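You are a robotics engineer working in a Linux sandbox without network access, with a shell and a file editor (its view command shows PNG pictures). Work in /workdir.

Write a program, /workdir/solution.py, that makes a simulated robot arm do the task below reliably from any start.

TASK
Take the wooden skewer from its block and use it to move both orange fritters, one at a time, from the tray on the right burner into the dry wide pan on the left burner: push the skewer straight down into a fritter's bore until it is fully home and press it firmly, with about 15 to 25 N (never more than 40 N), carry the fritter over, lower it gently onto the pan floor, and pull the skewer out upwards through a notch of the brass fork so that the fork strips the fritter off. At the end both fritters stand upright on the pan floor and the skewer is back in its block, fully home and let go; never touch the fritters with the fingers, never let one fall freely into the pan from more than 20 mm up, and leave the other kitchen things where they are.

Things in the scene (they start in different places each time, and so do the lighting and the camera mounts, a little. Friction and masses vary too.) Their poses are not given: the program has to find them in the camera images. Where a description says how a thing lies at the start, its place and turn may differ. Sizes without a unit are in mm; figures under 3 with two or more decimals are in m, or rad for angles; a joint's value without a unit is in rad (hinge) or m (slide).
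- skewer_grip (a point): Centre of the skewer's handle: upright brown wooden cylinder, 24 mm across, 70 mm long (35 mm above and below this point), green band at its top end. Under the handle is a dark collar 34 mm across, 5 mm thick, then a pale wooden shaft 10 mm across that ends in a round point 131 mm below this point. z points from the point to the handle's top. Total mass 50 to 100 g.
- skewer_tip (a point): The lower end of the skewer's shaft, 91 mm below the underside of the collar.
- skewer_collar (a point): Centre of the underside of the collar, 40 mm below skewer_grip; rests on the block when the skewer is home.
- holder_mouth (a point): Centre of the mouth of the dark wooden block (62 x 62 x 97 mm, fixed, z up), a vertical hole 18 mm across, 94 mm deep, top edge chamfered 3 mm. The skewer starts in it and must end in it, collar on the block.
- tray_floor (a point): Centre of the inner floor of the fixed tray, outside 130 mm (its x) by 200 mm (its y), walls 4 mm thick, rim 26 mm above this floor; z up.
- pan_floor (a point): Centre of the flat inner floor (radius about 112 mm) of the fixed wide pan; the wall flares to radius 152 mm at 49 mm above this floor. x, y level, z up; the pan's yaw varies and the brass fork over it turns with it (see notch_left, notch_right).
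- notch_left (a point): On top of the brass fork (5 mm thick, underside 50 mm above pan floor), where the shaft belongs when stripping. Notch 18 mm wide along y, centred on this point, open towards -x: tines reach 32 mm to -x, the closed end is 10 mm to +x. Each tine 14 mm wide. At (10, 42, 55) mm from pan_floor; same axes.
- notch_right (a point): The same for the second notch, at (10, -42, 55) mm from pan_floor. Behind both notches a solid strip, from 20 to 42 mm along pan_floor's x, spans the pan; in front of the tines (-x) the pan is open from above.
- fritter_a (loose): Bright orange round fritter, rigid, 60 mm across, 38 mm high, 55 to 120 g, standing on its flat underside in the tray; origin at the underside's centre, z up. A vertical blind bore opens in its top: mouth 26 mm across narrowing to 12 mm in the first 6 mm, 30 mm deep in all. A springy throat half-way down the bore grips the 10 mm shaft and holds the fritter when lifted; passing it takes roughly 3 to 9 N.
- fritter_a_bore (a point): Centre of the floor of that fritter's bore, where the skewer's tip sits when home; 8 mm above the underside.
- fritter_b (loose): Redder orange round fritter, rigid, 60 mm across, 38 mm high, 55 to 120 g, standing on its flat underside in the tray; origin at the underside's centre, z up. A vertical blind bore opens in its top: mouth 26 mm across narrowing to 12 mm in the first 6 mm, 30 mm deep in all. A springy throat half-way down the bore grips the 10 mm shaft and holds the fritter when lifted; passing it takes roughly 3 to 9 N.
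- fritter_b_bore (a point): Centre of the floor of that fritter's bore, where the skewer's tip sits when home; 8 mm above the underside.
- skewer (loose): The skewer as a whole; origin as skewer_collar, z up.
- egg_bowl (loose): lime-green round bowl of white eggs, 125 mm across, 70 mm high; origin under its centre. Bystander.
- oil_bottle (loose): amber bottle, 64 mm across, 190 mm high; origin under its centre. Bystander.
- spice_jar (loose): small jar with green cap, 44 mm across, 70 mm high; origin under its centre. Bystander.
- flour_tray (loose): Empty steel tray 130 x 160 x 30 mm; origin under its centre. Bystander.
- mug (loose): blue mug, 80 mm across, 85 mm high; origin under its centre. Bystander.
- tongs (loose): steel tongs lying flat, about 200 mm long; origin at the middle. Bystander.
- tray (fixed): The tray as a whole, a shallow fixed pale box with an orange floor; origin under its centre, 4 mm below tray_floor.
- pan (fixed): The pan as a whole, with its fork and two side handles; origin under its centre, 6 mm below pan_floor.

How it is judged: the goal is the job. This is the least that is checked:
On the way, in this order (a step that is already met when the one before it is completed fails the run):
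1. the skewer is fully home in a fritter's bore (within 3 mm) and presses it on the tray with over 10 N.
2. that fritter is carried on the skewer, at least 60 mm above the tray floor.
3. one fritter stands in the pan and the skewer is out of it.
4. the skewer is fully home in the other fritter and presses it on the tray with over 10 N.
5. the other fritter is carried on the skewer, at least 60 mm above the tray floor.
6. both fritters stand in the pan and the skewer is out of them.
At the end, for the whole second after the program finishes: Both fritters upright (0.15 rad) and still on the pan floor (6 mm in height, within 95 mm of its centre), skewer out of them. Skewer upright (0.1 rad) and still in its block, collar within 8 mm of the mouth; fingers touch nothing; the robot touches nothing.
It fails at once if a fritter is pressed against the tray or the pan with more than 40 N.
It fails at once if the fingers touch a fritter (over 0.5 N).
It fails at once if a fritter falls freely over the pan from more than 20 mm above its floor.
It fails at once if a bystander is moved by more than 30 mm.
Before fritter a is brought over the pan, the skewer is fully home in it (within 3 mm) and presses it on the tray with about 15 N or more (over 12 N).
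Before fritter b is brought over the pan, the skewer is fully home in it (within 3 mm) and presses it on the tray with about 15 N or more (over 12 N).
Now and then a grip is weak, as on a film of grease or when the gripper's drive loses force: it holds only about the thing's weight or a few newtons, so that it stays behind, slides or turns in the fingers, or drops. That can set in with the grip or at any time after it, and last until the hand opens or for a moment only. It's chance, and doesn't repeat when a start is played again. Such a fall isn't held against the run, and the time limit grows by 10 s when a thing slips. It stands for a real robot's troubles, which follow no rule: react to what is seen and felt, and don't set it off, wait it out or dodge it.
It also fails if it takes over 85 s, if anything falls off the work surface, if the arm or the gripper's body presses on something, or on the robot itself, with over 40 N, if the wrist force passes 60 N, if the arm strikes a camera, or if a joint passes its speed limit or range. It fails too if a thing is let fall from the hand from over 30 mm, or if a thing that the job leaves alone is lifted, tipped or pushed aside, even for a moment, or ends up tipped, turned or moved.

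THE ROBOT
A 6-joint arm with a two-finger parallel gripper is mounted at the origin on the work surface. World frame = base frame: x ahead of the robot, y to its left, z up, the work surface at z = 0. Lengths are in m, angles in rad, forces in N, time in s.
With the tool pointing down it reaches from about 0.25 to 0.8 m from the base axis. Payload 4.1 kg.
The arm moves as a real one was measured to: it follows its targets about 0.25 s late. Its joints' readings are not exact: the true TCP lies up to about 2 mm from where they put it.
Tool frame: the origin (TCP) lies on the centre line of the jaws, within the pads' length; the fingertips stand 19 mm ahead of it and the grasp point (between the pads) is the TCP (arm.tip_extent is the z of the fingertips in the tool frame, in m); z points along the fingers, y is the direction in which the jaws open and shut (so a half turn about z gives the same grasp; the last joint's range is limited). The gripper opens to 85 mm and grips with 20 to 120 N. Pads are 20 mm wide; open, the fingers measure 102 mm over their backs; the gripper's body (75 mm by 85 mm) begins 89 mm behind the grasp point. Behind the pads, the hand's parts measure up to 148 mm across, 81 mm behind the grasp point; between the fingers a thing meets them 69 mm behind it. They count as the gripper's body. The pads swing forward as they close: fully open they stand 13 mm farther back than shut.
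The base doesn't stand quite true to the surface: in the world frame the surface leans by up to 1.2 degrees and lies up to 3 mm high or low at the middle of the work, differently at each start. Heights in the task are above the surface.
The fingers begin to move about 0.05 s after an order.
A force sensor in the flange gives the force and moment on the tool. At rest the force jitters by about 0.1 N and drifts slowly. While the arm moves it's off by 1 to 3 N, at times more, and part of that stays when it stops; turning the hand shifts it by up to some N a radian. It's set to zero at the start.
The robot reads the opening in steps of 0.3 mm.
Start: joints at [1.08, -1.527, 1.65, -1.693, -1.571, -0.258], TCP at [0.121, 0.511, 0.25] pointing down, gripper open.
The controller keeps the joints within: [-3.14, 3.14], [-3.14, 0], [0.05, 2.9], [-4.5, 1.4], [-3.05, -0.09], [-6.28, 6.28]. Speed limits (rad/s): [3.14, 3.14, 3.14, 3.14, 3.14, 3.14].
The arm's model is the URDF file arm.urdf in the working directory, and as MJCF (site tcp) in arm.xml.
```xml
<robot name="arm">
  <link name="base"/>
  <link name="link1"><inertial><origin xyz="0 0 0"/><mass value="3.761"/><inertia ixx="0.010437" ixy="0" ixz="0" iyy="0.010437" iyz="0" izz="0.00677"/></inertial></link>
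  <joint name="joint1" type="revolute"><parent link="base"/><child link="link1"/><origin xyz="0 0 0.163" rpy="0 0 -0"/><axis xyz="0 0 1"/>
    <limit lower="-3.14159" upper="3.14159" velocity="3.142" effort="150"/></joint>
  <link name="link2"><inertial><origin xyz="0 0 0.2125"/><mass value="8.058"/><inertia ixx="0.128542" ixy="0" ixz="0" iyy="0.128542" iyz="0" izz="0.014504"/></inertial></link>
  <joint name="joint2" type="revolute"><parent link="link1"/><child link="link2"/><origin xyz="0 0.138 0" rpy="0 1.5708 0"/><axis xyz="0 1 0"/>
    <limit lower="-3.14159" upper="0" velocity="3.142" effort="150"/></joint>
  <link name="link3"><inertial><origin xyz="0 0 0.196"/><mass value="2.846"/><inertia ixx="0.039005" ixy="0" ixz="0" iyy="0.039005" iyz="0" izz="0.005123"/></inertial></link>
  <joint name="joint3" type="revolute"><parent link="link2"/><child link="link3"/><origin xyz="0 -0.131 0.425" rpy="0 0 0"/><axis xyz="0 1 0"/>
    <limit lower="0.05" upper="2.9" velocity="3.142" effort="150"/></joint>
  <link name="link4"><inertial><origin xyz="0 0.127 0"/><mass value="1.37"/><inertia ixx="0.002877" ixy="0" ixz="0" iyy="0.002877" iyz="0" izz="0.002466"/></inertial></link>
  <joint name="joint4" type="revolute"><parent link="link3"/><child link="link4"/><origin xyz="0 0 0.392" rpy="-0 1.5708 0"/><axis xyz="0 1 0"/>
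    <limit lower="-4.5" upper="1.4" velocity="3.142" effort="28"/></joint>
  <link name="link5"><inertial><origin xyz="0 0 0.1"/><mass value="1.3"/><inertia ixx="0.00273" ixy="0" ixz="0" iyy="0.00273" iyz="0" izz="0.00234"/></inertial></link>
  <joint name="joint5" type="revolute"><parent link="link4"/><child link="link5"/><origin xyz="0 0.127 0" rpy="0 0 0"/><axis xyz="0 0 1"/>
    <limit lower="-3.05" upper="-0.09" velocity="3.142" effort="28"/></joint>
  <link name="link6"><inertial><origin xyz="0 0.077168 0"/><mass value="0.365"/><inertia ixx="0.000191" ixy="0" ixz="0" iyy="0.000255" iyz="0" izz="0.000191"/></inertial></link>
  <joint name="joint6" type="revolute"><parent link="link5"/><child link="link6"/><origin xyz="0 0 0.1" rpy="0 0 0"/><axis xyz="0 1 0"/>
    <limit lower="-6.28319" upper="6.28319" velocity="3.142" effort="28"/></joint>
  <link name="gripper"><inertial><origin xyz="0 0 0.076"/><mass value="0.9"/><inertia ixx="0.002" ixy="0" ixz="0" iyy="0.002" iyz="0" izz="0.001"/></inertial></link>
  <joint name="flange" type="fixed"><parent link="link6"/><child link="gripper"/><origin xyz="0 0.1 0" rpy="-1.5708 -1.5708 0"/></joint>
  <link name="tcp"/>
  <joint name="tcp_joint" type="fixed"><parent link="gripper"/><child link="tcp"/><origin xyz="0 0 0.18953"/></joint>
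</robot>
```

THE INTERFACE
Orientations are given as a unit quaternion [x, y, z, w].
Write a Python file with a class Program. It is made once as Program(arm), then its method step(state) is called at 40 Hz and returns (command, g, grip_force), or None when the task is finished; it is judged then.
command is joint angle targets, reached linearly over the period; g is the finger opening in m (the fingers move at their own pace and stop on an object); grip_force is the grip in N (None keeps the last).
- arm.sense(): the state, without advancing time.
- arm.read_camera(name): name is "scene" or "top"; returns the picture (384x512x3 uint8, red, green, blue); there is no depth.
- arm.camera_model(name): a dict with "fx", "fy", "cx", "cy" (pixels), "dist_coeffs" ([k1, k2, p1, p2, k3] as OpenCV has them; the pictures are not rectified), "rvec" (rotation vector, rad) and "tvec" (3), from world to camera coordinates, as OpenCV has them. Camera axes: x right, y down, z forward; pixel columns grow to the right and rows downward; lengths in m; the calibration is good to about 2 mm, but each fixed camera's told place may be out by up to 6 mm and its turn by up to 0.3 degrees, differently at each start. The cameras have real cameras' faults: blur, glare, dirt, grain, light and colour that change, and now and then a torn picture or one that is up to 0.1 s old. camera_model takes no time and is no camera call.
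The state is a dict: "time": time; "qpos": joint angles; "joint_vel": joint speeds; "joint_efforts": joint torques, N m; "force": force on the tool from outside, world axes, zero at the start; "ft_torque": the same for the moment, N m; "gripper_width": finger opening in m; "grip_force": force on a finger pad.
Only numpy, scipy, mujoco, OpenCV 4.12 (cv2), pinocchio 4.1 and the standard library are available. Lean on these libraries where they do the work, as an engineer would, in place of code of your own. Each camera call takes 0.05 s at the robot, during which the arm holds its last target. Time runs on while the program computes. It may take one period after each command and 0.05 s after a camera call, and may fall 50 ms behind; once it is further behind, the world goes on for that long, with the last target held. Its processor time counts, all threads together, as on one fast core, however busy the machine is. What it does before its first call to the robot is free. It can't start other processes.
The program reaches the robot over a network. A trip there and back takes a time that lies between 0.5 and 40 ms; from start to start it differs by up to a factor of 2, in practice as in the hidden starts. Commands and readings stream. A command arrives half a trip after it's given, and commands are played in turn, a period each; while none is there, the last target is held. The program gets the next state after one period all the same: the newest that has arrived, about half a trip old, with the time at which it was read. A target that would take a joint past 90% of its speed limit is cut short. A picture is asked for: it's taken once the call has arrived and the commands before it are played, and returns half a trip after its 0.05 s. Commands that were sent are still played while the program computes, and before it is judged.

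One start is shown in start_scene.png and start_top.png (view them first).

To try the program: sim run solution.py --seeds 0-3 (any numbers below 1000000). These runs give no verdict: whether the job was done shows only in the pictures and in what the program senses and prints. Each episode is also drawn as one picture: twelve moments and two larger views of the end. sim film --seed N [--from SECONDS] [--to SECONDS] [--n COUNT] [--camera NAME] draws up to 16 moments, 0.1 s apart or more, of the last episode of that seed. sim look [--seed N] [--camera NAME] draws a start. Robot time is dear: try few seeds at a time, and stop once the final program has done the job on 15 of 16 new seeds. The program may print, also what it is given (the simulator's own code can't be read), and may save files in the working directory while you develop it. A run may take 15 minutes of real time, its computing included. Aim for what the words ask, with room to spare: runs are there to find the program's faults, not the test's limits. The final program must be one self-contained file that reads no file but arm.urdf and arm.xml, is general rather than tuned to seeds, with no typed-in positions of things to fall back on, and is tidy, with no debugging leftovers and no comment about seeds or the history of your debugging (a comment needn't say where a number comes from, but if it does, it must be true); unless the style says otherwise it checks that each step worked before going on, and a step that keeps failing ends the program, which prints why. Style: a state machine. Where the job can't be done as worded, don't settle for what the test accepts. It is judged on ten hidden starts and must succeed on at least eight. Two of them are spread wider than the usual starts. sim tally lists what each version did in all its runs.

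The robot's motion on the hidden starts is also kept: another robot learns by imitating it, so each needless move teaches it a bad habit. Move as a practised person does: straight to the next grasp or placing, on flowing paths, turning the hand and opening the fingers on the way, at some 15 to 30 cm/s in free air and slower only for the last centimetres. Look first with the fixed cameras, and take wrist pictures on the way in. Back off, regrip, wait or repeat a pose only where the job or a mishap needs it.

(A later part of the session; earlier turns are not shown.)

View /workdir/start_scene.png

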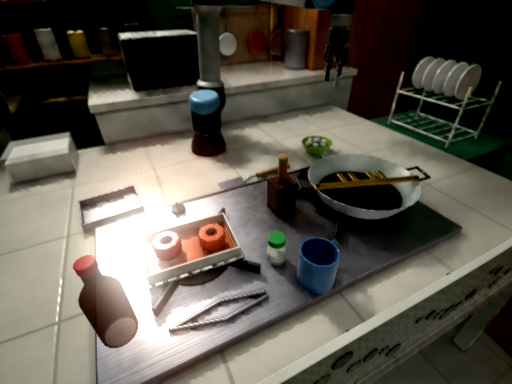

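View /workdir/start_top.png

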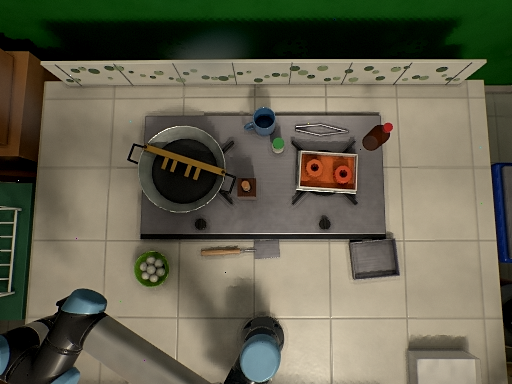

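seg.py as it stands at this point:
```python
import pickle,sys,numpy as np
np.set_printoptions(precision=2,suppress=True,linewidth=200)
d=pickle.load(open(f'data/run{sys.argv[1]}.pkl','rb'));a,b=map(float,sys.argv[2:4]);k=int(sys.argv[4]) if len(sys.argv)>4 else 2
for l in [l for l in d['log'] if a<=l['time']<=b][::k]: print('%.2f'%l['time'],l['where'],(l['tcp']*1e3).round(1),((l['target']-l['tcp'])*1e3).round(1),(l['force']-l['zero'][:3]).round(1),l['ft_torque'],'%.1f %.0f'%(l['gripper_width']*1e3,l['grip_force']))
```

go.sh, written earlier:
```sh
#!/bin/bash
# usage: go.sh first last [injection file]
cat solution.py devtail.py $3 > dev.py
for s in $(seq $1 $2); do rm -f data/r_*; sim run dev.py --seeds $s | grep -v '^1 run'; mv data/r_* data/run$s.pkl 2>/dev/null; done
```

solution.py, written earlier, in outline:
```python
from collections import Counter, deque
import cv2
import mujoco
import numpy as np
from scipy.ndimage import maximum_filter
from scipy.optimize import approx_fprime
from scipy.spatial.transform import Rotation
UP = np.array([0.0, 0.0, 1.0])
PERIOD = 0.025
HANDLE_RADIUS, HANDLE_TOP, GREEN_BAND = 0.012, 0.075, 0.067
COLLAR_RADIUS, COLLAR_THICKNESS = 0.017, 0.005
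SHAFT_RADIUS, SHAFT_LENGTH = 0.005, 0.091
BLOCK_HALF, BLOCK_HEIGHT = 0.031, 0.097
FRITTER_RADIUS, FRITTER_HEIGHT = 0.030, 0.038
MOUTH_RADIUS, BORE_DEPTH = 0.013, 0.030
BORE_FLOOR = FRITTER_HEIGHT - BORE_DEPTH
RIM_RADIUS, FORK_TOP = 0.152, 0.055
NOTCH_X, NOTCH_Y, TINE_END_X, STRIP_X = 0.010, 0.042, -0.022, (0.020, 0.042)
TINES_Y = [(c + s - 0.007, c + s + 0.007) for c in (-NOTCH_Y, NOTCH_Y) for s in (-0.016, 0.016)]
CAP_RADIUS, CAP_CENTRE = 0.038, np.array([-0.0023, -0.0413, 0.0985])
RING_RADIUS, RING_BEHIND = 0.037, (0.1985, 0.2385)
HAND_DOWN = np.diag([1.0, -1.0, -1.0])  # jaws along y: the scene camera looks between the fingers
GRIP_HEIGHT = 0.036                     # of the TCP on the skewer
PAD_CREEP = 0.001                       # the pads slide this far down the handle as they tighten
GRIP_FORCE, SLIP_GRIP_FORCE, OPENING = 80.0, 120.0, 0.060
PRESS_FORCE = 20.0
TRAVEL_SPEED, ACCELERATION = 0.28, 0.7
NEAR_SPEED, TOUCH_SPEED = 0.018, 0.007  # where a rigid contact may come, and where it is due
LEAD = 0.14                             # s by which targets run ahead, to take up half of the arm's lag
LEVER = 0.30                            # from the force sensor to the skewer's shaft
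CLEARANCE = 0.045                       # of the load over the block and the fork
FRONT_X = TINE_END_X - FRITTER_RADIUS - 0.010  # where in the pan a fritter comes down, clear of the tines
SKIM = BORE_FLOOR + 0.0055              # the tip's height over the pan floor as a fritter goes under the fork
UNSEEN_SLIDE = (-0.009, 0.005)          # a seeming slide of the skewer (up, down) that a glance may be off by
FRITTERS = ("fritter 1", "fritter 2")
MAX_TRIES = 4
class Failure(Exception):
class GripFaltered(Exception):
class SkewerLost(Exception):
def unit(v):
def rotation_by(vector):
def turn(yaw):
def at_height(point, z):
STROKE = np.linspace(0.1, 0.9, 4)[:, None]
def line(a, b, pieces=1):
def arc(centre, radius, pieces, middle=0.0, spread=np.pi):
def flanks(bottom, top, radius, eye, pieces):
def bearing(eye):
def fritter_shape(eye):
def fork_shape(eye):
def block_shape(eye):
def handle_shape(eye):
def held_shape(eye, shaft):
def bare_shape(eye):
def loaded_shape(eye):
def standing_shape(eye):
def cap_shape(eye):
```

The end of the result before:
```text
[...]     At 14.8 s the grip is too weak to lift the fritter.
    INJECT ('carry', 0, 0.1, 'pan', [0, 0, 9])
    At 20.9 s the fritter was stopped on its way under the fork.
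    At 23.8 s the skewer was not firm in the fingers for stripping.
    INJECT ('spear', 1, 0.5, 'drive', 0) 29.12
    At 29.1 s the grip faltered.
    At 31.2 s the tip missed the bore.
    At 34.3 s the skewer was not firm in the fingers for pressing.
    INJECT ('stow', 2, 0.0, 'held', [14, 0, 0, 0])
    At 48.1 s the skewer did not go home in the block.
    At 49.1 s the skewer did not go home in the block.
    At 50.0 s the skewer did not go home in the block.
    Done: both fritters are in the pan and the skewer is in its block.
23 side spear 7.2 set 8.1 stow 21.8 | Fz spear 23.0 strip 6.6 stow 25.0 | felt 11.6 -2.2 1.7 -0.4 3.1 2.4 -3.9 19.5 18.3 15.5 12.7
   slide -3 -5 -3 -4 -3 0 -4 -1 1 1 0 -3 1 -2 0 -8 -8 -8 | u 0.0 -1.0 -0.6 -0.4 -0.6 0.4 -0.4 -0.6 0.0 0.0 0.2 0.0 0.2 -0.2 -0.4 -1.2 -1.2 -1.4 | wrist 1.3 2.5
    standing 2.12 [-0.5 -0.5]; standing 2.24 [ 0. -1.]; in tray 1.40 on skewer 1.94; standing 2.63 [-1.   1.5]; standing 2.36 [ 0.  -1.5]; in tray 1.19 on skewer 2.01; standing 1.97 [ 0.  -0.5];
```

```bash
cd /workdir; python seg.py 23 4.8 7.2 4;  python seg.py 23 28.9 31 4; python seg.py 23 45.5 49 6
```

```text
4.80 draw [427.3 -39.6 155.6] [ 0.2 -0.1 12.9] [ 0.2  0.8 -1.8] [ 0.03 -0.03  0.05] 21.7 78
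4.90 steady [427.4 -39.6 163.6] [ 0.1 -0.  13.1] [-0.1  0.1 -1.7] [ 0.02 -0.01  0.06] 21.7 20
5.00 steady [428.  -39.8 175.2] [-0.5  0.2  1.4] [0.8 0.9 1.1] [ 0.01 -0.05  0.09] 21.7 20
5.10 steady [427.8 -39.8 177.8] [-0.3  0.1 -1.2] [ 0.3  0.6 -0.3] [ 0.   -0.01  0.06] 21.7 20
5.20 steady [427.6 -39.7 177.5] [-0.1  0.  -0.9] [ 0.4  0.7 -1. ] [ 0.01 -0.01  0.06] 21.7 20
5.35 stow [427.5 -39.6 176.9] [-1.5  0.  -3.4] [0.  0.  0.4] [ 0.01 -0.04  0.05] 21.7 20
5.45 stow [426.7 -39.7 175.2] [-4.6  0.  -9.9] [ 0.6 -0.3  0.8] [ 0.02 -0.11  0.06] 21.7 20
5.55 stow [423.7 -39.7 168.6] [-2.9  0.1 -7.9] [-0.3 -0.   0.6] [ 0.04 -0.02  0.05] 21.7 20
5.65 stow [421.9 -39.6 162.2] [-0.8  0.1 -3.3] [7.5 2.7 3.9] [ 0.76 -2.64  0.08] 21.7 20
5.75 regrip [421.5 -39.5 159.5] [ 0.2 -0.1  1.8] [0.8 1.1 1.7] [ 0.22 -0.19  0.06] 24.3 0
5.85 regrip [421.  -39.5 159.3] [ 0.7 -0.   2. ] [-0.1  0.2  1.3] [0.04 0.05 0.05] 39.0 0
5.95 regrip [421.4 -39.6 160.2] [ 0.4 -0.   1.2] [-0.5  0.3  1.4] [0.04 0.03 0.06] 53.9 0
6.16 grasp [421.7 -39.6 161. ] [ 2.  -0.3 -2.7] [-0.1 -0.5  0.1] [0.04 0.08 0.05] 60.1 0
6.26 grasp [422.8 -39.7 159.7] [ 3.5 -0.6 -5.3] [-0.6 -0.1  0.3] [0.04 0.12 0.06] 60.1 0
6.36 grasp [425.5 -40.2 155.7] [ 1.1 -0.1 -1.7] [ 1.1 -0.7 -0.2] [ 0.05 -0.01  0.07] 60.1 0
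6.46 grasp [426.7 -40.4 153.7] [-0.1  0.   0.2] [ 0.6 -0.7 -0.5] [ 0.05 -0.04  0.07] 46.7 0
6.56 grasp [426.9 -40.4 153.7] [-0.2  0.1  0.3] [ 0.2 -0.4 -0.2] [ 0.05 -0.03  0.06] 31.5 0
6.66 grasp [426.8 -40.3 153.8] [-0.2  0.   0.2] [-0.1 -0.9  2.4] [-0.08  0.03  0.06] 23.5 11
6.76 draw [426.8 -40.4 154.1] [-0.2  0.   2.1] [-0.3 -0.2  1.7] [ 0.11 -0.05  0.07] 21.7 78
6.86 draw [426.5 -40.3 155. ] [ 0.1 -0.  10.3] [ 0.1 -0.1 -2.4] [ 0.04 -0.09  0.07] 21.7 78
6.96 draw [426.5 -40.3 161.2] [ 0.1 -0.1 20.7] [ 0.8 -0.4 -2.6] [ 0.07 -0.18  0.05] 21.7 78
7.06 draw [426.8 -40.4 174.9] [-0.2  0.1 27.3] [ 0.6  0.2 -2.7] [ 0.03 -0.03  0.06] 21.7 78
7.16 draw [427.3 -40.6 194.8] [-0.7  0.3 27.8] [ 0.4 -0.4 -1.3] [ 0.   -0.04  0.07] 21.7 78
28.92 spear [ 539.3 -262.8  229.1] [ 0.   0.1 -2. ] [ 0.3 -0.3  1.7] [ 0.06 -0.03  0.05] 21.4 79
29.02 spear [ 539.3 -262.7  226.8] [ 0.   0.  -2.2] [0.1 0.  1.8] [ 0.04 -0.04  0.06] 21.4 79
29.12 steady [ 539.3 -262.7  224.7] [ 0.   0.  -1.9] [ 0.9 -0.2  1.5] [ 0.05 -0.03  0.06] 21.4 20
29.22 steady [ 539.2 -262.7  222.6] [ 0.1 -0.   0.2] [ 0.5 -0.1  1.4] [ 0.04 -0.03  0.04] 21.4 20
29.32 steady [ 539.2 -262.7  222.2] [ 0.1 -0.   0.6] [ 0.4 -0.1  1.7] [ 0.05 -0.03  0.06] 21.4 20
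29.42 steady [ 539.3 -262.7  222.4] [ 0.  -0.   0.4] [ 0.4 -0.   1.7] [ 0.04 -0.04  0.06] 21.4 20
29.57 spear [ 539.3 -262.7  222.6] [-0.  -0.   2.2] [ 0.6 -0.2  1.7] [ 0.03 -0.03  0.05] 21.4 20
29.68 spear [ 539.2 -262.7  223.5] [-0.1 -0.   0.9] [ 0.9 -0.2  0.7] [ 0.03 -0.07  0.06] 21.4 20
29.77 spear [ 539.3 -262.8  224.9] [-0.2  0.1 -2.9] [-0.5  0.   0.5] [ 0.02 -0.02  0.06] 21.4 20
29.88 spear [ 539.1 -262.7  223. ] [-0.   0.  -2.8] [-1.2 -0.3  0.1] [0.04 0.05 0.07] 21.4 20
29.98 spear [ 539.  -262.7  220.7] [ 0.1  0.  -2.4] [-0.8 -0.3  0.3] [0.03 0.06 0.07] 21.4 20
30.07 spear [ 539.  -262.7  218.8] [ 0.1  0.  -2.2] [-0.6  0.3 -0.1] [0.03 0.07 0.05] 21.4 20
30.18 spear [ 539.1 -262.8  217.1] [-0.   0.1 -2.4] [-2.4  0.9  7.8] [0.35 0.62 0.07] 21.4 20
30.27 spear [ 539.3 -262.9  216.3] [-0.1  0.1  2.4] [-5.3  3.3 23. ] [1.26 1.61 0.12] 21.4 20
30.38 spear [ 539.  -262.8  216.9] [ 0.2 -0.1  9.3] [-1.8  0.4 -0.3] [0.06 0.53 0.07] 21.4 20
30.48 spear [ 539.  -262.7  221.9] [ 0.2 -0.1 12.2] [-0.4  0.2 -0.4] [0.03 0.09 0.04] 21.4 20
30.57 spear [ 539.2 -262.9  230.6] [-0.   0.   9.8] [-0.9  0.3 -0.3] [0.02 0.09 0.06] 21.4 20
30.68 spear [ 539.3 -263.   238.7] [-0.1  0.1  3. ] [-0.7 -0.1  0.1] [0.02 0.07 0.06] 21.4 20
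30.77 spear [ 539.3 -262.9  242.3] [-0.1  0.1 -0.6] [-0.5  0.   0.4] [0.03 0.06 0.06] 21.4 20
30.88 spear [ 539.2 -262.9  242.4] [-0.   0.  -0.8] [-0.8  0.1 -0.1] [0.04 0.08 0.05] 21.4 20
30.98 spear [ 539.2 -262.8  242. ] [ 0.  -0.  -0.4] [-0.3 -0.1  0.2] [0.02 0.09 0.06] 21.4 20
45.50 stow [427.3 -39.1 259.8] [ 0.3  0.4 -2.3] [-0.8  0.3  1.6] [ 0.03 -0.03  0.05] 21.2 80
45.65 stow [427.5 -38.8 256.1] [ 0.1  0.1 -2.3] [-0.4 -0.2  2. ] [ 0.04 -0.03  0.06] 21.2 80
45.80 stow [427.5 -38.7 252.8] [-0.6  0.  -1.9] [ 0.1  0.  -0.4] [ 0.04 -0.05  0.05] 21.2 80
45.95 stow [426.7 -38.7 250.3] [-1.8  0.  -0.9] [ 0.  -0.3 -0.2] [ 0.04 -0.03  0.06] 21.2 80
46.10 stow [424.7 -38.6 248.9] [-1.9 -0.  -1.2] [-0.1 -0.1  0.1] [ 0.05 -0.03  0.06] 21.2 80
46.25 stow [422.4 -38.6 247.3] [-1.8 -0.  -1.3] [ 0.1  0.2 -0.1] [ 0.05 -0.03  0.06] 21.2 80
46.40 stow [420.3 -38.6 245.7] [-1.7 -0.  -1.3] [-0.3  0.3 -0.2] [ 0.03 -0.02  0.05] 21.2 80
46.55 stow [418.2 -38.6 244.1] [-1.8 -0.  -1.4] [1.4 0.3 0.7] [ 0.14 -0.48  0.05] 21.2 80
46.70 stow [416.5 -38.6 242.7] [-1.7 -0.  -1.6] [4.  1.2 2.5] [ 0.48 -1.62  0.07] 21.2 80
46.85 stow [415.4 -38.5 241.2] [-0.7 -0.  -5.4] [1.7 0.2 1.5] [ 0.63 -2.42  0.09] 21.2 80
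47.00 stow [415.6 -38.5 234.9] [ -0.5  -0.1 -15.1] [2.  0.5 2.6] [ 0.69 -2.59  0.09] 21.2 80
47.15 stow [416.2 -38.6 218.7] [ -0.9   0.1 -15.3] [2.1 0.5 1.6] [ 0.59 -2.4   0.07] 21.2 80
47.30 stow [416.5 -38.7 201.5] [ -0.9   0.1 -14.7] [1.1 0.3 1.9] [ 0.46 -2.19  0.07] 21.2 80
47.45 stow [417.1 -38.7 184.7] [ -0.9   0.1 -13.2] [4.6 0.9 3.7] [ 0.56 -2.84  0.1 ] 21.2 80
47.60 stow [418.5 -38.8 171.9] [-0.9  0.1  9. ] [ 8.9  2.7 22.3] [ 1.32 -3.53  0.16] 21.2 83
47.75 stow [417.9 -38.5 176.9] [-0.3 -0.2 10. ] [ 2.7  0.2 -4.7] [ 0.44 -2.47  0.08] 21.2 82
47.90 stow [417.9 -38.7 185.6] [-0.3 -0.   1.3] [-2.1 -0.5 -3.6] [ 0.24 -0.93  0.08] 21.2 82
48.05 stow [417.8 -38.7 186.8] [-0.2 -0.1  0.1] [-1.7 -0.4 -3.8] [ 0.2  -0.9   0.06] 21.2 83
48.25 stow [417.9 -38.7 186.8] [-0.2 -0.1 -5.6] [-0.5 -0.   2.6] [ 0.26 -0.78  0.07] 21.2 83
48.40 stow [418.3 -38.8 180.1] [ -0.6   0.1 -10.9] [1.2 0.3 4.2] [ 0.36 -1.35  0.07] 21.2 83
48.55 stow [419.2 -38.8 171. ] [-0.7  0.  10.7] [12.   0.5  3.7] [ 0.46 -3.84  0.11] 21.2 84
48.70 stow [418.7 -38.7 178.6] [-0.1 -0.1  7.1] [0.3 0.2 0.6] [ 0.28 -1.02  0.07] 21.2 82
48.85 stow [418.7 -38.8 184.9] [-0.1  0.   0.7] [-1.9 -0.1  1. ] [ 0.06 -0.22  0.07] 21.2 82
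49.00 stow [418.6 -38.8 185.6] [-0.  -0.   0.1] [-1.7 -0.1  1. ] [ 0.07 -0.22  0.04] 21.2 82
```

```bash
cd /workdir; cat > tl.py <<'E'
import pickle
from solution import *
def sc(P,c,held,pose,shape,tilt):
    slides,aside=(a.ravel() for a in np.meshgrid(np.arange(0.016,0.096,0.002)-held[2],np.arange(-2,3)))
    t=held+[tilt*held[2],0,0,tilt];col,ax=skewer_in_hand(t,pose);sh=c.project(col-np.outer(slides,ax[:,2]))-c.project(col);sh[:,0]+=aside
    return (P.fit_skewer(shape,col,ax,sh)-.1*(abs(slides)>.005)-.04*abs(aside)).max()
R=[]
for s in range(100,112):
    d=pickle.load(open(f'data/run{s}.pkl','rb'));c=Camera(d['cam']['scene'])
    for e in d['ev']:
        if e['kind']!='skewer':continue
        c.correction=e['correction'];P=Picture(c,[d['frames'][e['frame']]['img']])
        v=np.array([sc(P,c,e['held'],e['pose'],loaded_shape if e['loaded'] else bare_shape,t) for t in(0,-.06,.06,-.12,.12,-.2,.2)]);R.append(v[1:]-v[0])
print(np.percentile(R,[5,50,90,100],axis=0).round(2))
E
python tl.py
```

```text
[[-0.15 -0.32 -0.4  -0.56 -0.69 -0.67]
 [ 0.01 -0.1  -0.1  -0.21 -0.36 -0.38]
 [ 0.13 -0.03  0.11 -0.1  -0.13 -0.17]
 [ 0.36  0.12  0.22  0.06  0.1  -0.03]]
```

```bash
cd /workdir && cp sol_dbg.py solution.py && cat solution.py | sed -n 1,620p
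```

```bash
cd /workdir && cat solution.py | sed -n 620,1250p; cat ed.py strip.py go.sh inj.sh
```

```text
"""Move two fritters from the tray into the pan with a skewer.

The things are found by fitting their outlines to the edges in both fixed cameras' pictures. A Kalman
filter holds their places, the errors of the cameras' mounts and the skewer's pose in the fingers; it
is fed with those fits, with sightings of the robot's own wrist and with touches. A state machine
(Program) does the job and checks each step by force, finger opening and a glance at the skewer.
"""
from collections import Counter, deque

import cv2
import mujoco
import numpy as np
from scipy.ndimage import maximum_filter
from scipy.optimize import approx_fprime
from scipy.spatial.transform import Rotation

cv2.setNumThreads(1)

UP = np.array([0.0, 0.0, 1.0])
PERIOD = 0.025

# The things' sizes, in m. Heights on the skewer count from the underside of its collar.
HANDLE_RADIUS, HANDLE_TOP, GREEN_BAND = 0.012, 0.075, 0.067
COLLAR_RADIUS, COLLAR_THICKNESS = 0.017, 0.005
SHAFT_RADIUS, SHAFT_LENGTH = 0.005, 0.091
BLOCK_HALF, BLOCK_HEIGHT = 0.031, 0.097
FRITTER_RADIUS, FRITTER_HEIGHT = 0.030, 0.038
MOUTH_RADIUS, BORE_DEPTH = 0.013, 0.030
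BORE_FLOOR = FRITTER_HEIGHT - BORE_DEPTH
# The pan's sizes, in the frame of its floor.
RIM_RADIUS, FORK_TOP = 0.152, 0.055
NOTCH_X, NOTCH_Y, TINE_END_X, STRIP_X = 0.010, 0.042, -0.022, (0.020, 0.042)
TINES_Y = [(c + s - 0.007, c + s + 0.007) for c in (-NOTCH_Y, NOTCH_Y) for s in (-0.016, 0.016)]
# The wrist as the cameras see it: its blue cap (centre in link5's frame) and its silver ring (behind the TCP).
CAP_RADIUS, CAP_CENTRE = 0.038, np.array([-0.0023, -0.0413, 0.0985])
RING_RADIUS, RING_BEHIND = 0.037, (0.1985, 0.2385)

HAND_DOWN = np.diag([1.0, -1.0, -1.0])  # jaws along y: the scene camera looks between the fingers
GRIP_HEIGHT = 0.036                     # of the TCP on the skewer
PAD_CREEP = 0.001                       # the pads slide this far down the handle as they tighten
GRIP_FORCE, SLIP_GRIP_FORCE, OPENING = 80.0, 120.0, 0.060
PRESS_FORCE = 20.0
TRAVEL_SPEED, ACCELERATION = 0.28, 0.7
NEAR_SPEED, TOUCH_SPEED = 0.018, 0.007  # where a rigid contact may come, and where it is due
LEAD = 0.14                             # s by which targets run ahead, to take up half of the arm's lag
LEVER = 0.30                            # from the force sensor to the skewer's shaft
CLEARANCE = 0.045                       # of the load over the block and the fork
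FRONT_X = TINE_END_X - FRITTER_RADIUS - 0.010  # where in the pan a fritter comes down, clear of the tines
SKIM = BORE_FLOOR + 0.0055              # the tip's height over the pan floor as a fritter goes under the fork
UNSEEN_SLIDE = (-0.009, 0.005)          # a seeming slide of the skewer (up, down) that a glance may be off by
FRITTERS = ("fritter 1", "fritter 2")
MAX_TRIES = 4


class Failure(Exception):
    """The job cannot go on; the message says why."""


class GripFaltered(Exception):
    """The grip has just weakened, or the handle has begun to slide."""


class SkewerLost(Exception):
    """The fingers have closed on nothing."""


def unit(v):
    return v / np.linalg.norm(v)


def rotation_by(vector):
    return cv2.Rodrigues(np.asarray(vector, float))[0]


def turn(yaw):
    return rotation_by(yaw * UP)


def at_height(point, z):
    return np.array([point[0], point[1], z])


# ---------------------------------------------------------------- outlines
# An outline is a list of strokes, each a short run of 3D points along a visible edge.

STROKE = np.linspace(0.1, 0.9, 4)[:, None]


def line(a, b, pieces=1):
    ends = np.linspace(np.asarray(a, float), np.asarray(b, float), pieces + 1)
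    return [p + STROKE * (q - p) for p, q in zip(ends, ends[1:])]


def arc(centre, radius, pieces, middle=0.0, spread=np.pi):
    ends = np.linspace(middle - spread, middle + spread, pieces + 1)
    angles = [a + STROKE * (b - a) for a, b in zip(ends, ends[1:])]
    return [centre + radius * np.hstack([np.cos(t), np.sin(t), 0 * t]) for t in angles]


def flanks(bottom, top, radius, eye, pieces):
    """The two straight sides of a cylinder."""
    side = radius * unit(np.cross(top - bottom, eye - bottom))
    return line(bottom + side, top + side, pieces) + line(bottom - side, top - side, pieces)


def bearing(eye):
    return np.arctan2(eye[1], eye[0])


# Each shape gives its outline in its own frame, as seen from the point eye in that frame.

def fritter_shape(eye):
    """Origin at the bore's mouth."""
    return arc(0 * UP, MOUTH_RADIUS, 10) + arc(0 * UP, FRITTER_RADIUS, 10)


def fork_shape(eye):
    """Origin at the centre of the pan floor."""
    z = FORK_TOP - 0.002
    strokes = line((STRIP_X[1], -0.13, z), (STRIP_X[1], 0.13, z), 8)
    for a, b in ((-0.13, -0.07), (-0.015, 0.015), (0.07, 0.13)):
        strokes += line((STRIP_X[0], a, z), (STRIP_X[0], b, z), 2)
    for sides in TINES_Y:
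        strokes += line((TINE_END_X, sides[0], z), (TINE_END_X, sides[1], z))
        for y in sides:
            strokes += line((TINE_END_X, y, z), (STRIP_X[0] - 0.004, y, z), 2)
    return strokes


def block_shape(eye):
    """Origin at the hole's mouth. The sides count only when seen from the side."""
    normals = np.array([[1.0, 0, 0], [0, 1, 0], [-1, 0, 0], [0, -1, 0]])
    facing = normals @ eye > BLOCK_HALF
    drop = BLOCK_HEIGHT * UP
    strokes = []
    for k in range(4):
        a, b = BLOCK_HALF * (normals[k] - normals[k - 1]), BLOCK_HALF * (normals[k] + normals[k - 1])
        strokes += line(a, b, 3)
        if eye[2] < 1.5 * np.hypot(eye[0], eye[1]):
            strokes += line(a - drop, b - drop, 2) if facing[k] else []
            strokes += line(b, b - drop, 4) if facing[k] != facing[k - 1] else []
    return strokes


def handle_shape(eye):
    """Origin at the centre of the handle's top."""
    return (arc(0 * UP, HANDLE_RADIUS, 4, bearing(-eye), np.pi / 2)
            + arc(0 * UP, HANDLE_RADIUS, 2, bearing(eye), np.pi / 2)
            + flanks(-0.06 * UP, 0 * UP, HANDLE_RADIUS, eye, 2))


def held_shape(eye, shaft):
    """What the fingers leave in sight of the skewer, with this length of shaft. Origin at the collar."""
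    return (arc(HANDLE_TOP * UP, HANDLE_RADIUS, 2, bearing(-eye), 1.2)
            + arc(0 * UP, COLLAR_RADIUS, 5, bearing(eye), np.pi / 2)
            + arc(COLLAR_THICKNESS * UP, HANDLE_RADIUS, 2, bearing(eye), 1.0)
            + flanks(-shaft * UP, -0.012 * UP, SHAFT_RADIUS, eye, 4))


def bare_shape(eye):
    across = 0.003 * unit(np.cross(UP, eye))
    return held_shape(eye, SHAFT_LENGTH - 0.005) + line(-SHAFT_LENGTH * UP - across, -SHAFT_LENGTH * UP + across)


def loaded_shape(eye):
    top = (BORE_DEPTH - SHAFT_LENGTH) * UP
    bottom = top - FRITTER_HEIGHT * UP
    return (held_shape(eye, -top[2]) + flanks(bottom, top, FRITTER_RADIUS, eye, 2)
            + arc(top, FRITTER_RADIUS, 4, bearing(-eye), np.pi / 2)
            + arc(bottom, FRITTER_RADIUS, 4, bearing(eye), np.pi / 2))


def standing_shape(eye):
    """Handle and collar, clear of the fingers. Origin at the collar."""
    return ([stroke + HANDLE_TOP * UP for stroke in handle_shape(eye)]
            + arc(0 * UP, COLLAR_RADIUS, 4, bearing(eye), np.pi / 2))


def cap_shape(eye):
    return arc(0 * UP, CAP_RADIUS, 16)


def ring_shape(eye):
    """Origin at the centre of the ring's upper edge."""
    lower = (RING_BEHIND[0] - RING_BEHIND[1]) * UP
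    return (arc(0 * UP, RING_RADIUS, 6, bearing(eye), 1.1) + arc(lower, RING_RADIUS, 4, bearing(eye), 1.1)
            + flanks(lower, 0.03 * UP, RING_RADIUS, eye, 4))


# ---------------------------------------------------------------- pictures

class Camera:
    """A fixed camera's told calibration, with a correction (shift, turn) of its mount."""

    def __init__(self, model):
        self.matrix = np.array([[model["fx"], 0, model["cx"]], [0, model["fy"], model["cy"]], [0, 0, 1]])
        self.distortion = np.asarray(model["dist_coeffs"], float)
        self.told_rotation = rotation_by(model["rvec"])
        self.told_centre = -self.told_rotation.T @ np.asarray(model["tvec"], float)
        self.correction = np.zeros(6)

    def mount(self, correction=None):
        correction = self.correction if correction is None else correction
        return self.told_centre + correction[:3], self.told_rotation @ rotation_by(correction[3:])

    def project(self, points, correction=None):
        points = np.asarray(points, float)
        centre, rotation = self.mount(correction)
        local = (points.reshape(-1, 3) - centre) @ rotation.T
        pixels = cv2.projectPoints(local, np.zeros(3), np.zeros(3), self.matrix, self.distortion)[0]
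        return pixels.reshape(points.shape[:-1] + (2,))

    def point_seen(self, pixel, z):
        """The point at height z that is seen at this pixel."""
        centre, rotation = self.mount()
        xy = cv2.undistortPoints(np.reshape(pixel, (1, 1, 2)).astype(float), self.matrix, self.distortion)
        ray = rotation.T @ np.append(xy, 1.0)
        return centre + ray * (z - centre[2]) / ray[2]

    def outline(self, shape, origin, rotation=np.eye(3)):
        """A shape's strokes in pixels."""
        eye = rotation.T @ (self.mount()[0] - origin)
        return self.project(origin + np.array(shape(eye)) @ rotation.T)


def grid(reach_u, reach_v, step):
    """Pixel shifts round zero."""
    u, v = (step * np.arange(-round(r / step), round(r / step) + 1) for r in (reach_u, reach_v))
    return np.stack(np.meshgrid(u, v), -1).reshape(-1, 2)


class Picture:
    """The mean of some frames of one camera, white-balanced, and how well outlines fit its edges."""

    def __init__(self, camera, frames, blue_edges=False):
        self.camera = camera
        image = np.mean(frames, axis=0, dtype=np.float32)
        sample = image[192::4, ::4].reshape(-1, 3)
        unclipped = sample[sample.max(axis=1) <= max(245, np.percentile(sample.max(axis=1), 20))]
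        gains = (128 / np.maximum(np.median(unclipped, axis=0), 20)).astype(np.float32)
        self.image = np.minimum(image * gains, 255 * gains.min())  # burnt-out parts stay white
        soft = cv2.GaussianBlur(cv2.sqrt(self.image + 10), (0, 0), 0.6)
        if blue_edges:
            soft = soft[..., 2] - soft[..., 0]
        self.slopes = [cv2.Sobel(soft, cv2.CV_32F, dx, 1 - dx, ksize=1) for dx in (1, 0)]

    def fit(self, outline, shifts):
        """A mean of the colour steps across the outline's strokes, for each shift of it."""
        along = np.gradient(outline, axis=1).astype(np.float32)
        along /= np.linalg.norm(along, axis=-1, keepdims=True) + 1e-9
        where = (outline.reshape(1, -1, 2) + shifts[:, None]).astype(np.float32)
        du, dv = (cv2.remap(s, where, None, cv2.INTER_CUBIC).reshape(len(shifts), *outline.shape[:2], -1)
                  for s in self.slopes)
        step = (np.einsum("nspc,sp->nsc", du, along[..., 1]) - np.einsum("nspc,sp->nsc", dv, along[..., 0]))
        return np.sqrt(np.linalg.norm(step, axis=-1) / len(STROKE) + 0.2).mean(axis=1)

    def best(self, outlines, shifts):
        """The index of the outline that fits best, its shift to a fraction of a pixel, and its score."""
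        scores = np.array([self.fit(outline, shifts) for outline in outlines])
        index, k = np.unravel_index(np.argmax(scores), scores.shape)
        fine = shifts[k] + grid(0.6, 0.6, 0.2)
        scores = self.fit(outlines[index], fine)
        return index, fine[np.argmax(scores)], scores.max()

    def locate(self, shape, origin, shifts, rotation=np.eye(3)):
        """The pixel at which the shape's origin is seen, and the fit's score."""
        _, shift, score = self.best([self.camera.outline(shape, origin, rotation)], shifts)
        return self.camera.project(origin) + shift, score

    def redness(self, pixels):
        """How far red exceeds green at these pixels."""
        where = pixels.reshape(1, -1, 2).astype(np.float32)
        colours = cv2.remap(self.image, where, None, cv2.INTER_LINEAR)[0]
        return ((colours[:, 0] - colours[:, 1]) / (colours.sum(axis=1) + 40)).reshape(pixels.shape[:-1])

    def fit_skewer(self, shape, collar, axes, shifts):
        """For each shift, the outline's fit, with a bonus where the handle looks brown with a green band."""
        facing = unit(np.cross(axes[:, 2], np.cross(self.camera.mount()[0] - collar, axes[:, 2])))
        heights = [0.025, 0.035, 0.045, 0.055, GREEN_BAND - 0.001, GREEN_BAND + 0.001]
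        pixels = self.camera.project(collar + HANDLE_RADIUS * facing + np.outer(heights, axes[:, 2]))
        redness = np.clip(self.redness(pixels + shifts[:, None]), -0.08, 0.15)
        colour = redness[:, :4].mean(axis=1) - redness[:, 4:].mean(axis=1)
        return self.fit(self.camera.outline(shape, collar, axes), shifts) + 4 * np.minimum(colour, 0.1)


class PlanView:
    """The top picture redrawn on a level grid over the arm's reach, for finding things by colour."""

    CELL, HEIGHT, CORNER, SHAPE = 0.004, 0.10, np.array([0.16, -0.56]), (180, 280)

    def __init__(self, picture):
        nodes = np.stack(np.meshgrid(*(np.arange(0, n + 1, 4) for n in self.SHAPE), indexing="ij"), -1)
        pixels = picture.camera.project(self.point(nodes)).astype(np.float32)
        rows, columns = np.indices(self.SHAPE, dtype=np.float32) / 4
        where = cv2.remap(pixels, columns, rows, cv2.INTER_LINEAR)
        red, green, blue = cv2.split(cv2.remap(picture.image, where, None, cv2.INTER_LINEAR))
        total = red + green + blue + 40
        self.brightness = np.log(2 * red + green + 40)
        self.brownness = (2 * red - green - blue) / total
        self.yellowness = (np.minimum(red, green) - blue - 0.5 * np.abs(red - green)) / total
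        self.points = self.point(np.moveaxis(np.indices(self.SHAPE), 0, -1))

    def point(self, cells):
        xy = self.CORNER + self.CELL * cells
        return np.concatenate([xy, np.full(xy.shape[:-1] + (1,), self.HEIGHT)], -1)

    def kernel(self, inside, reach, yaw=0.0):
        """Weights that average over a region, given as inside(x, y)."""
        n = int(reach / self.CELL) + 1
        x, y = np.mgrid[-n:n + 1, -n:n + 1] * self.CELL
        mask = inside(np.cos(yaw) * x + np.sin(yaw) * y, np.cos(yaw) * y - np.sin(yaw) * x)
        return (mask / mask.sum()).astype(np.float32)

    def ring(self, layer, inner, outer):
        inside = lambda x, y: (np.hypot(x, y) >= inner) & (np.hypot(x, y) <= outer)
        return cv2.filter2D(layer, -1, self.kernel(inside, outer))

    def peaks(self, scores, count, taken=()):
        """The best places, as (point, score), apart from each other and from the taken (point, radius)."""
        taken, found = list(taken), []
        for _ in range(count):
            for point, radius in taken:
                scores = np.where(np.linalg.norm((self.points - point)[..., :2], axis=-1) < radius, -1, scores)
            cell = np.unravel_index(np.argmax(scores), scores.shape)
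            found.append((self.points[cell], scores[cell]))
            taken = [(self.points[cell], 0.05)]
        return found

    def bores(self, taken):
        """Small spots that are darker than everything round them, amid orange."""
        patch = lambda x, y: np.hypot(x - 0.021, y) < 0.007
        around = np.min([cv2.filter2D(self.brightness, -1, self.kernel(patch, 0.03, yaw))
                         for yaw in np.arange(8) * np.pi / 4], axis=0)
        orange = self.ring(np.clip(self.brownness / 0.12, 0, 1), 0.015, 0.045)
        return self.peaks((around - self.ring(self.brightness, 0, 0.009)) * orange ** 2, 2, taken)

    def fork(self):
        """The point, score and yaw at which the fork's shape best matches what is yellow and bright."""
        def brass(x, y):
            tines = np.any([(y > a) & (y < b) for a, b in TINES_Y], axis=0) & (x > TINE_END_X)
            return (x < STRIP_X[1]) & (np.abs(y) < 0.14) & (tines | (x > STRIP_X[0]))

        def beside(x, y):
            return (x > -0.035) & (x < 0.06) & (np.abs(y) < 0.12) & ~brass(x, y)

        shine = self.brightness - cv2.blur(self.brightness, (13, 13))
        brassy = np.clip(self.yellowness, 0, 0.1) + 0.12 * np.clip(shine, -0.2, 0.2)
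        found = []
        for yaw in np.radians(np.arange(-80, 81, 4)):
            scores = cv2.filter2D(brassy, -1, self.kernel(brass, 0.15, yaw) - self.kernel(beside, 0.15, yaw))
            found.append(self.peaks(scores, 1)[0] + (yaw,))
        return max(found, key=lambda f: f[1])

    def brown_patches(self, taken):
        """Places that are browner, over the block's width, than what is round them."""
        brown = np.clip(self.brownness - cv2.blur(np.clip(self.brownness, -0.1, 0.1), (51, 51)), 0, 0.1)
        return self.peaks(self.ring(brown, 0, 0.032) - self.ring(brown, 0.046, 0.058), 3, taken)


class Landmark:
    """A thing found in the top picture: its origin, its yaw, and the pixel where each camera sees the origin."""

    def __init__(self, shape, top, point, yaw=0.0, yaw_reach=0.0, reach=1.5):
        self.shape, self.top, self.point, self.yaw, self.yaw_reach = shape, top, point, yaw, yaw_reach
        self.pixels, self.scores = {}, {}
        self.fit_from_above(yaw_reach, reach)

    def fit_from_above(self, yaw_reach, reach=0.75):
        camera = self.top.camera
        yaws = self.yaw + np.radians(np.unique(np.linspace(-yaw_reach, yaw_reach, 13)))
        outlines = [camera.outline(self.shape, self.point, turn(yaw)) for yaw in yaws]
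        index, shift, self.scores["top"] = self.top.best(outlines, grid(reach, reach, 0.75))
        self.yaw, self.pixels["top"] = yaws[index], camera.project(self.point) + shift
        self.point = camera.point_seen(self.pixels["top"], self.point[2])

    def side_outline(self, scene, z):
        """Its outline in the scene picture, if it stands at height z on the top camera's ray."""
        return scene.camera.outline(self.shape, self.top.camera.point_seen(self.pixels["top"], z), turn(self.yaw))


def side_outlines(marks, scene, heights):
    """For each height, the outline in the scene picture of landmarks that all stand at it."""
    return [np.concatenate([mark.side_outline(scene, z) for mark in marks]) for z in heights]


def fit_from_side(marks, scene, heights, shifts):
    """Slide landmarks of one height along the top camera's rays until they fit the scene picture."""
    index, shift, _ = scene.best(side_outlines(marks, scene, heights), shifts)
    for mark in marks:
        mark.point = mark.top.camera.point_seen(mark.pixels["top"], heights[index])
        mark.pixels["scene"], mark.scores["scene"] = scene.locate(mark.shape, mark.point, shift + grid(1, 1, 1),
                                                                  turn(mark.yaw))
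        mark.fit_from_above(mark.yaw_reach / 4)


def burner_level(fritters, pan, scene):
    """The rough height of the floors of tray and pan, and the sideways misfit of the cameras in pixels."""
    levels, shifts = np.arange(0.0, 0.12, 0.003), grid(7, 0, 1)
    tray_fit, pan_fit = ([scene.fit(outline, shifts) for outline in side_outlines(marks, scene, levels + rise)]
                         for marks, rise in ((fritters, FRITTER_HEIGHT), ([pan], 0)))
    joint = tray_fit + maximum_filter(pan_fit, size=(11, 7))
    i, j = np.unravel_index(np.argmax(joint), joint.shape)
    return levels[i], shifts[j]


def find_landmarks(top, scene):
    """The fritters' mouths, the pan floor and the block's mouth; None if one of them is in doubt."""
    plan = PlanView(top)
    point, fork_score, yaw = plan.fork()
    taken = [(point, RIM_RADIUS)]
    bores = plan.bores(taken)
    taken += [(bore, 0.08) for bore, _ in bores]
    patches = plan.brown_patches(taken)
    if fork_score < 0.03 or bores[1][1] < 0.05 or patches[0][1] < 0.02:
        return None

    fritters = [Landmark(fritter_shape, top, bore) for bore, _ in bores]
    pan = Landmark(fork_shape, top, point - FORK_TOP * UP, yaw, 4)
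    level, misfit = burner_level(fritters, pan, scene)
    heights, shifts = level + np.linspace(-0.018, 0.018, 7), misfit + grid(3, 1, 1)
    fit_from_side(fritters, scene, heights[2:5] + FRITTER_HEIGHT, shifts)
    fit_from_side([pan], scene, heights, shifts)

    def likeness(block):
        """To a block with a handle standing on it, lower than the burners and not far from them."""
        fit_from_side([block], scene, level + BLOCK_HEIGHT - np.linspace(0.01, 0.052, 8), shifts)
        shift = block.pixels["scene"] - scene.camera.project(block.point)
        handle = scene.fit_skewer(standing_shape, block.point, np.eye(3), shift + grid(1, 1, 1))
        distance = np.linalg.norm(block.point - (pan.point + fritters[0].point) / 2)
        return sum(block.scores.values()) + 2 * handle.max() - 3 * distance

    block = max((Landmark(block_shape, top, patch, 0, 42, 3) for patch, score in patches
                 if score > 0.4 * patches[0][1]), key=likeness)
    fritters.sort(key=lambda fritter: np.linalg.norm(fritter.point - pan.point))
    return dict(zip(FRITTERS, fritters), pan=pan, block=block)


# ---------------------------------------------------------------- what is known of the scene

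class Belief:
    """A Kalman filter over named vectors."""

    def __init__(self, sizes):
        ends = np.cumsum(list(sizes.values()))
        self.slots = {name: slice(end - size, end) for (name, size), end in zip(sizes.items(), ends)}
        self.mean = np.zeros(ends[-1])
        self.covariance = np.zeros((ends[-1], ends[-1]))

    def __getitem__(self, name):
        return self.mean[self.slots[name]]

    def reset(self, name, value, sigma):
        slot = self.slots[name]
        self.mean[slot] = value
        self.covariance[slot, :] = self.covariance[:, slot] = 0
        self.loosen(name, sigma)

    def loosen(self, name, sigma):
        slot = self.slots[name]
        self.covariance[slot, slot] += np.diag(np.broadcast_to(np.square(sigma), self[name].shape))

    def observe(self, names, predict, measured, sigma, drift=0.0, gate=np.inf):
        """Fuse a measurement of predict(*named vectors), unless it is over gate deviations off.

        Its noise is sigma on each part, and the vector drift times one random number.
        """
        used = np.r_[tuple(self.slots[name] for name in names)]
        splits = np.cumsum([len(self[name]) for name in names])[:-1]
        model = lambda x: np.ravel(predict(*np.split(x, splits)))
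        surprise = np.ravel(measured) - model(self.mean[used])
        jacobian = np.zeros((len(surprise), len(self.mean)))
        jacobian[:, used] = approx_fprime(self.mean[used], model, 1e-6)
        drift = np.broadcast_to(np.ravel(drift), surprise.shape)
        noise = np.diag(np.broadcast_to(np.square(sigma), surprise.shape)) + np.outer(drift, drift)
        spread = jacobian @ self.covariance @ jacobian.T + noise
        if surprise @ np.linalg.solve(spread, surprise) > gate ** 2:
            return False
        gain = np.linalg.solve(spread, jacobian @ self.covariance).T
        self.mean += gain @ surprise
        self.covariance -= gain @ spread @ gain.T
        return True


def skewer_in_hand(held, hand):
    """The collar's place and the skewer's axes in the world.

    held is the collar's place in the tool frame and the skewer's tilt about the jaws' axis.
    """
    position, rotation = hand
    return position + rotation @ held[:3], rotation @ rotation_by([0, held[3], 0]) @ HAND_DOWN


def skewer_point(held, hand, height):
    collar, axes = skewer_in_hand(held, hand)
    return collar + np.multiply.outer(height, axes[:, 2])


# ---------------------------------------------------------------- motion

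class Kinematics:
    def __init__(self):
        self.model = mujoco.MjModel.from_xml_path("arm.xml")
        self.data = mujoco.MjData(self.model)
        self.site = self.data.site("tcp")
        self.jacobian = np.zeros((6, 6))

    def forward(self, joints):
        self.data.qpos[:] = joints
        mujoco.mj_kinematics(self.model, self.data)
        return self.site.xpos.copy(), self.site.xmat.reshape(3, 3).copy()

    def wrist_marks(self, joints):
        """The centres of the cap and of the ring's upper edge, by the camera that sees each."""
        position, rotation = self.forward(joints)
        link = self.data.body("link5")
        return {"top": link.xpos + link.xmat.reshape(3, 3) @ CAP_CENTRE,
                "scene": position - RING_BEHIND[1] * rotation[:, 2]}

    def inverse(self, position, rotation, joints):
        for _ in range(3):
            p, r = self.forward(joints)
            mujoco.mj_comPos(self.model, self.data)
            mujoco.mj_jacSite(self.model, self.data, self.jacobian[:3], self.jacobian[3:], self.site.id)
            error = np.append(position - p, Rotation.from_matrix(rotation @ r.T).as_rotvec())
            joints = joints + np.linalg.solve(self.jacobian, error)
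        return joints


def timed_path(start, legs, start_speed, end_speed, rounding):
    """Points one period apart along legs (end point, speed limit), with the corners rounded."""
    corners, limits = [start], []
    for point, speed in legs:
        if np.linalg.norm(point - corners[-1]) > 2e-4:
            corners.append(point)
            limits.append(speed)
    if not limits:
        return np.array([start])
    lengths = np.linalg.norm(np.diff(corners, axis=0), axis=1)
    directions = np.diff(corners, axis=0) / lengths[:, None]
    room = lengths / 2
    room[0], room[-1] = 0.95 * lengths[0], 0.95 * lengths[-1]
    cuts = np.r_[0, np.minimum(rounding, np.minimum(room[:-1], room[1:])), 0]
    points, caps = [start[None]], [[start_speed]]
    t = np.linspace(0, 1, 21)[1:, None]
    for i, (corner, direction) in enumerate(zip(corners[1:], directions)):
        entry = corner - cuts[i + 1] * direction
        count = 3 + int(lengths[i] / 0.002)
        points.append(np.linspace(points[-1][-1], entry, count + 1)[1:])
        caps.append(np.full(count, limits[i]))
        if i + 1 < len(limits):
            leave = corner + cuts[i + 1] * directions[i + 1]
            points.append((1 - t) ** 2 * entry + 2 * t * (1 - t) * corner + t ** 2 * leave)
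            bend = np.linalg.norm(directions[i + 1] - direction) + 1e-6
            caps.append(np.minimum(np.repeat(limits[i:i + 2], 10), np.sqrt(1.5 * ACCELERATION * cuts[i + 1] / bend)))
    points, speeds = np.concatenate(points), np.concatenate(caps)
    steps = np.linalg.norm(np.diff(points, axis=0), axis=1) + 1e-9
    gained = 2 * ACCELERATION * np.r_[0, np.cumsum(steps)]
    speeds[-1] = min(speeds[-1], end_speed)
    squares = np.minimum.accumulate(speeds ** 2 - gained) + gained
    squares = np.minimum.accumulate((squares + gained)[::-1])[::-1] - gained
    speeds = np.sqrt(np.maximum(squares, 1e-6))
    times = np.r_[0, np.cumsum(2 * steps / (speeds[1:] + speeds[:-1]))]
    ticks = np.linspace(0, times[-1], max(1, round(times[-1] / PERIOD)) + 1)[1:]
    return np.column_stack([np.interp(ticks, times, axis) for axis in points.T])


class Hand:
    """The hand's readings and its moves. A move is a generator that yields once in each period."""

    def __init__(self, state):
        self.kinematics = Kinematics()
        self.joints = np.array(state["qpos"])
        self.target, self.target_rotation = self.kinematics.forward(self.joints)
        self.velocity = np.zeros(3)
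        self.opening = state["gripper_width"]
        self.holding = False
        self.weak = False     # the grip has faltered since the fingers closed
        self.widths = []      # the first readings of the opening since then
        self.history = deque(maxlen=40)
        self.zero = np.zeros(6)
        self.read(state)

    def read(self, state):
        self.state = state
        self.pose = self.kinematics.forward(state["qpos"])
        self.history.append(state)

    def command(self):
        self.joints = self.kinematics.inverse(self.target + LEAD * self.velocity, self.target_rotation, self.joints)
        return self.joints, self.opening, SLIP_GRIP_FORCE if self.holding and self.weak else GRIP_FORCE

    def joints_at(self, time):
        times, angles = zip(*((s["time"], s["qpos"]) for s in self.history))
        return [np.interp(time, times, angle) for angle in np.transpose(angles)]

    def pose_at(self, time):
        return self.kinematics.forward(self.joints_at(time))

    def wrench(self, samples):
        return np.mean([np.r_[s["force"], s["ft_torque"]] for s in list(self.history)[-samples:]], axis=0)

    def tare(self):
        self.zero = self.wrench(6)

    @property
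    def force(self):
        """On the skewer. The level parts come from the moment, which is the steadier reading."""
        _, _, up, about_x, about_y, _ = self.wrench(2) - self.zero
        return np.array([-about_y / LEVER, about_x / LEVER, up])

    def advance(self, point):
        self.velocity += 0.6 * ((point - self.target) / PERIOD - self.velocity)
        self.target = point
        yield
        if self.holding:
            self.watch_grip()

    def watch_grip(self):
        """A failing drive shows in the pads' force. A handle that slides out lets the pads sink further in."""
        width = self.state["gripper_width"]
```

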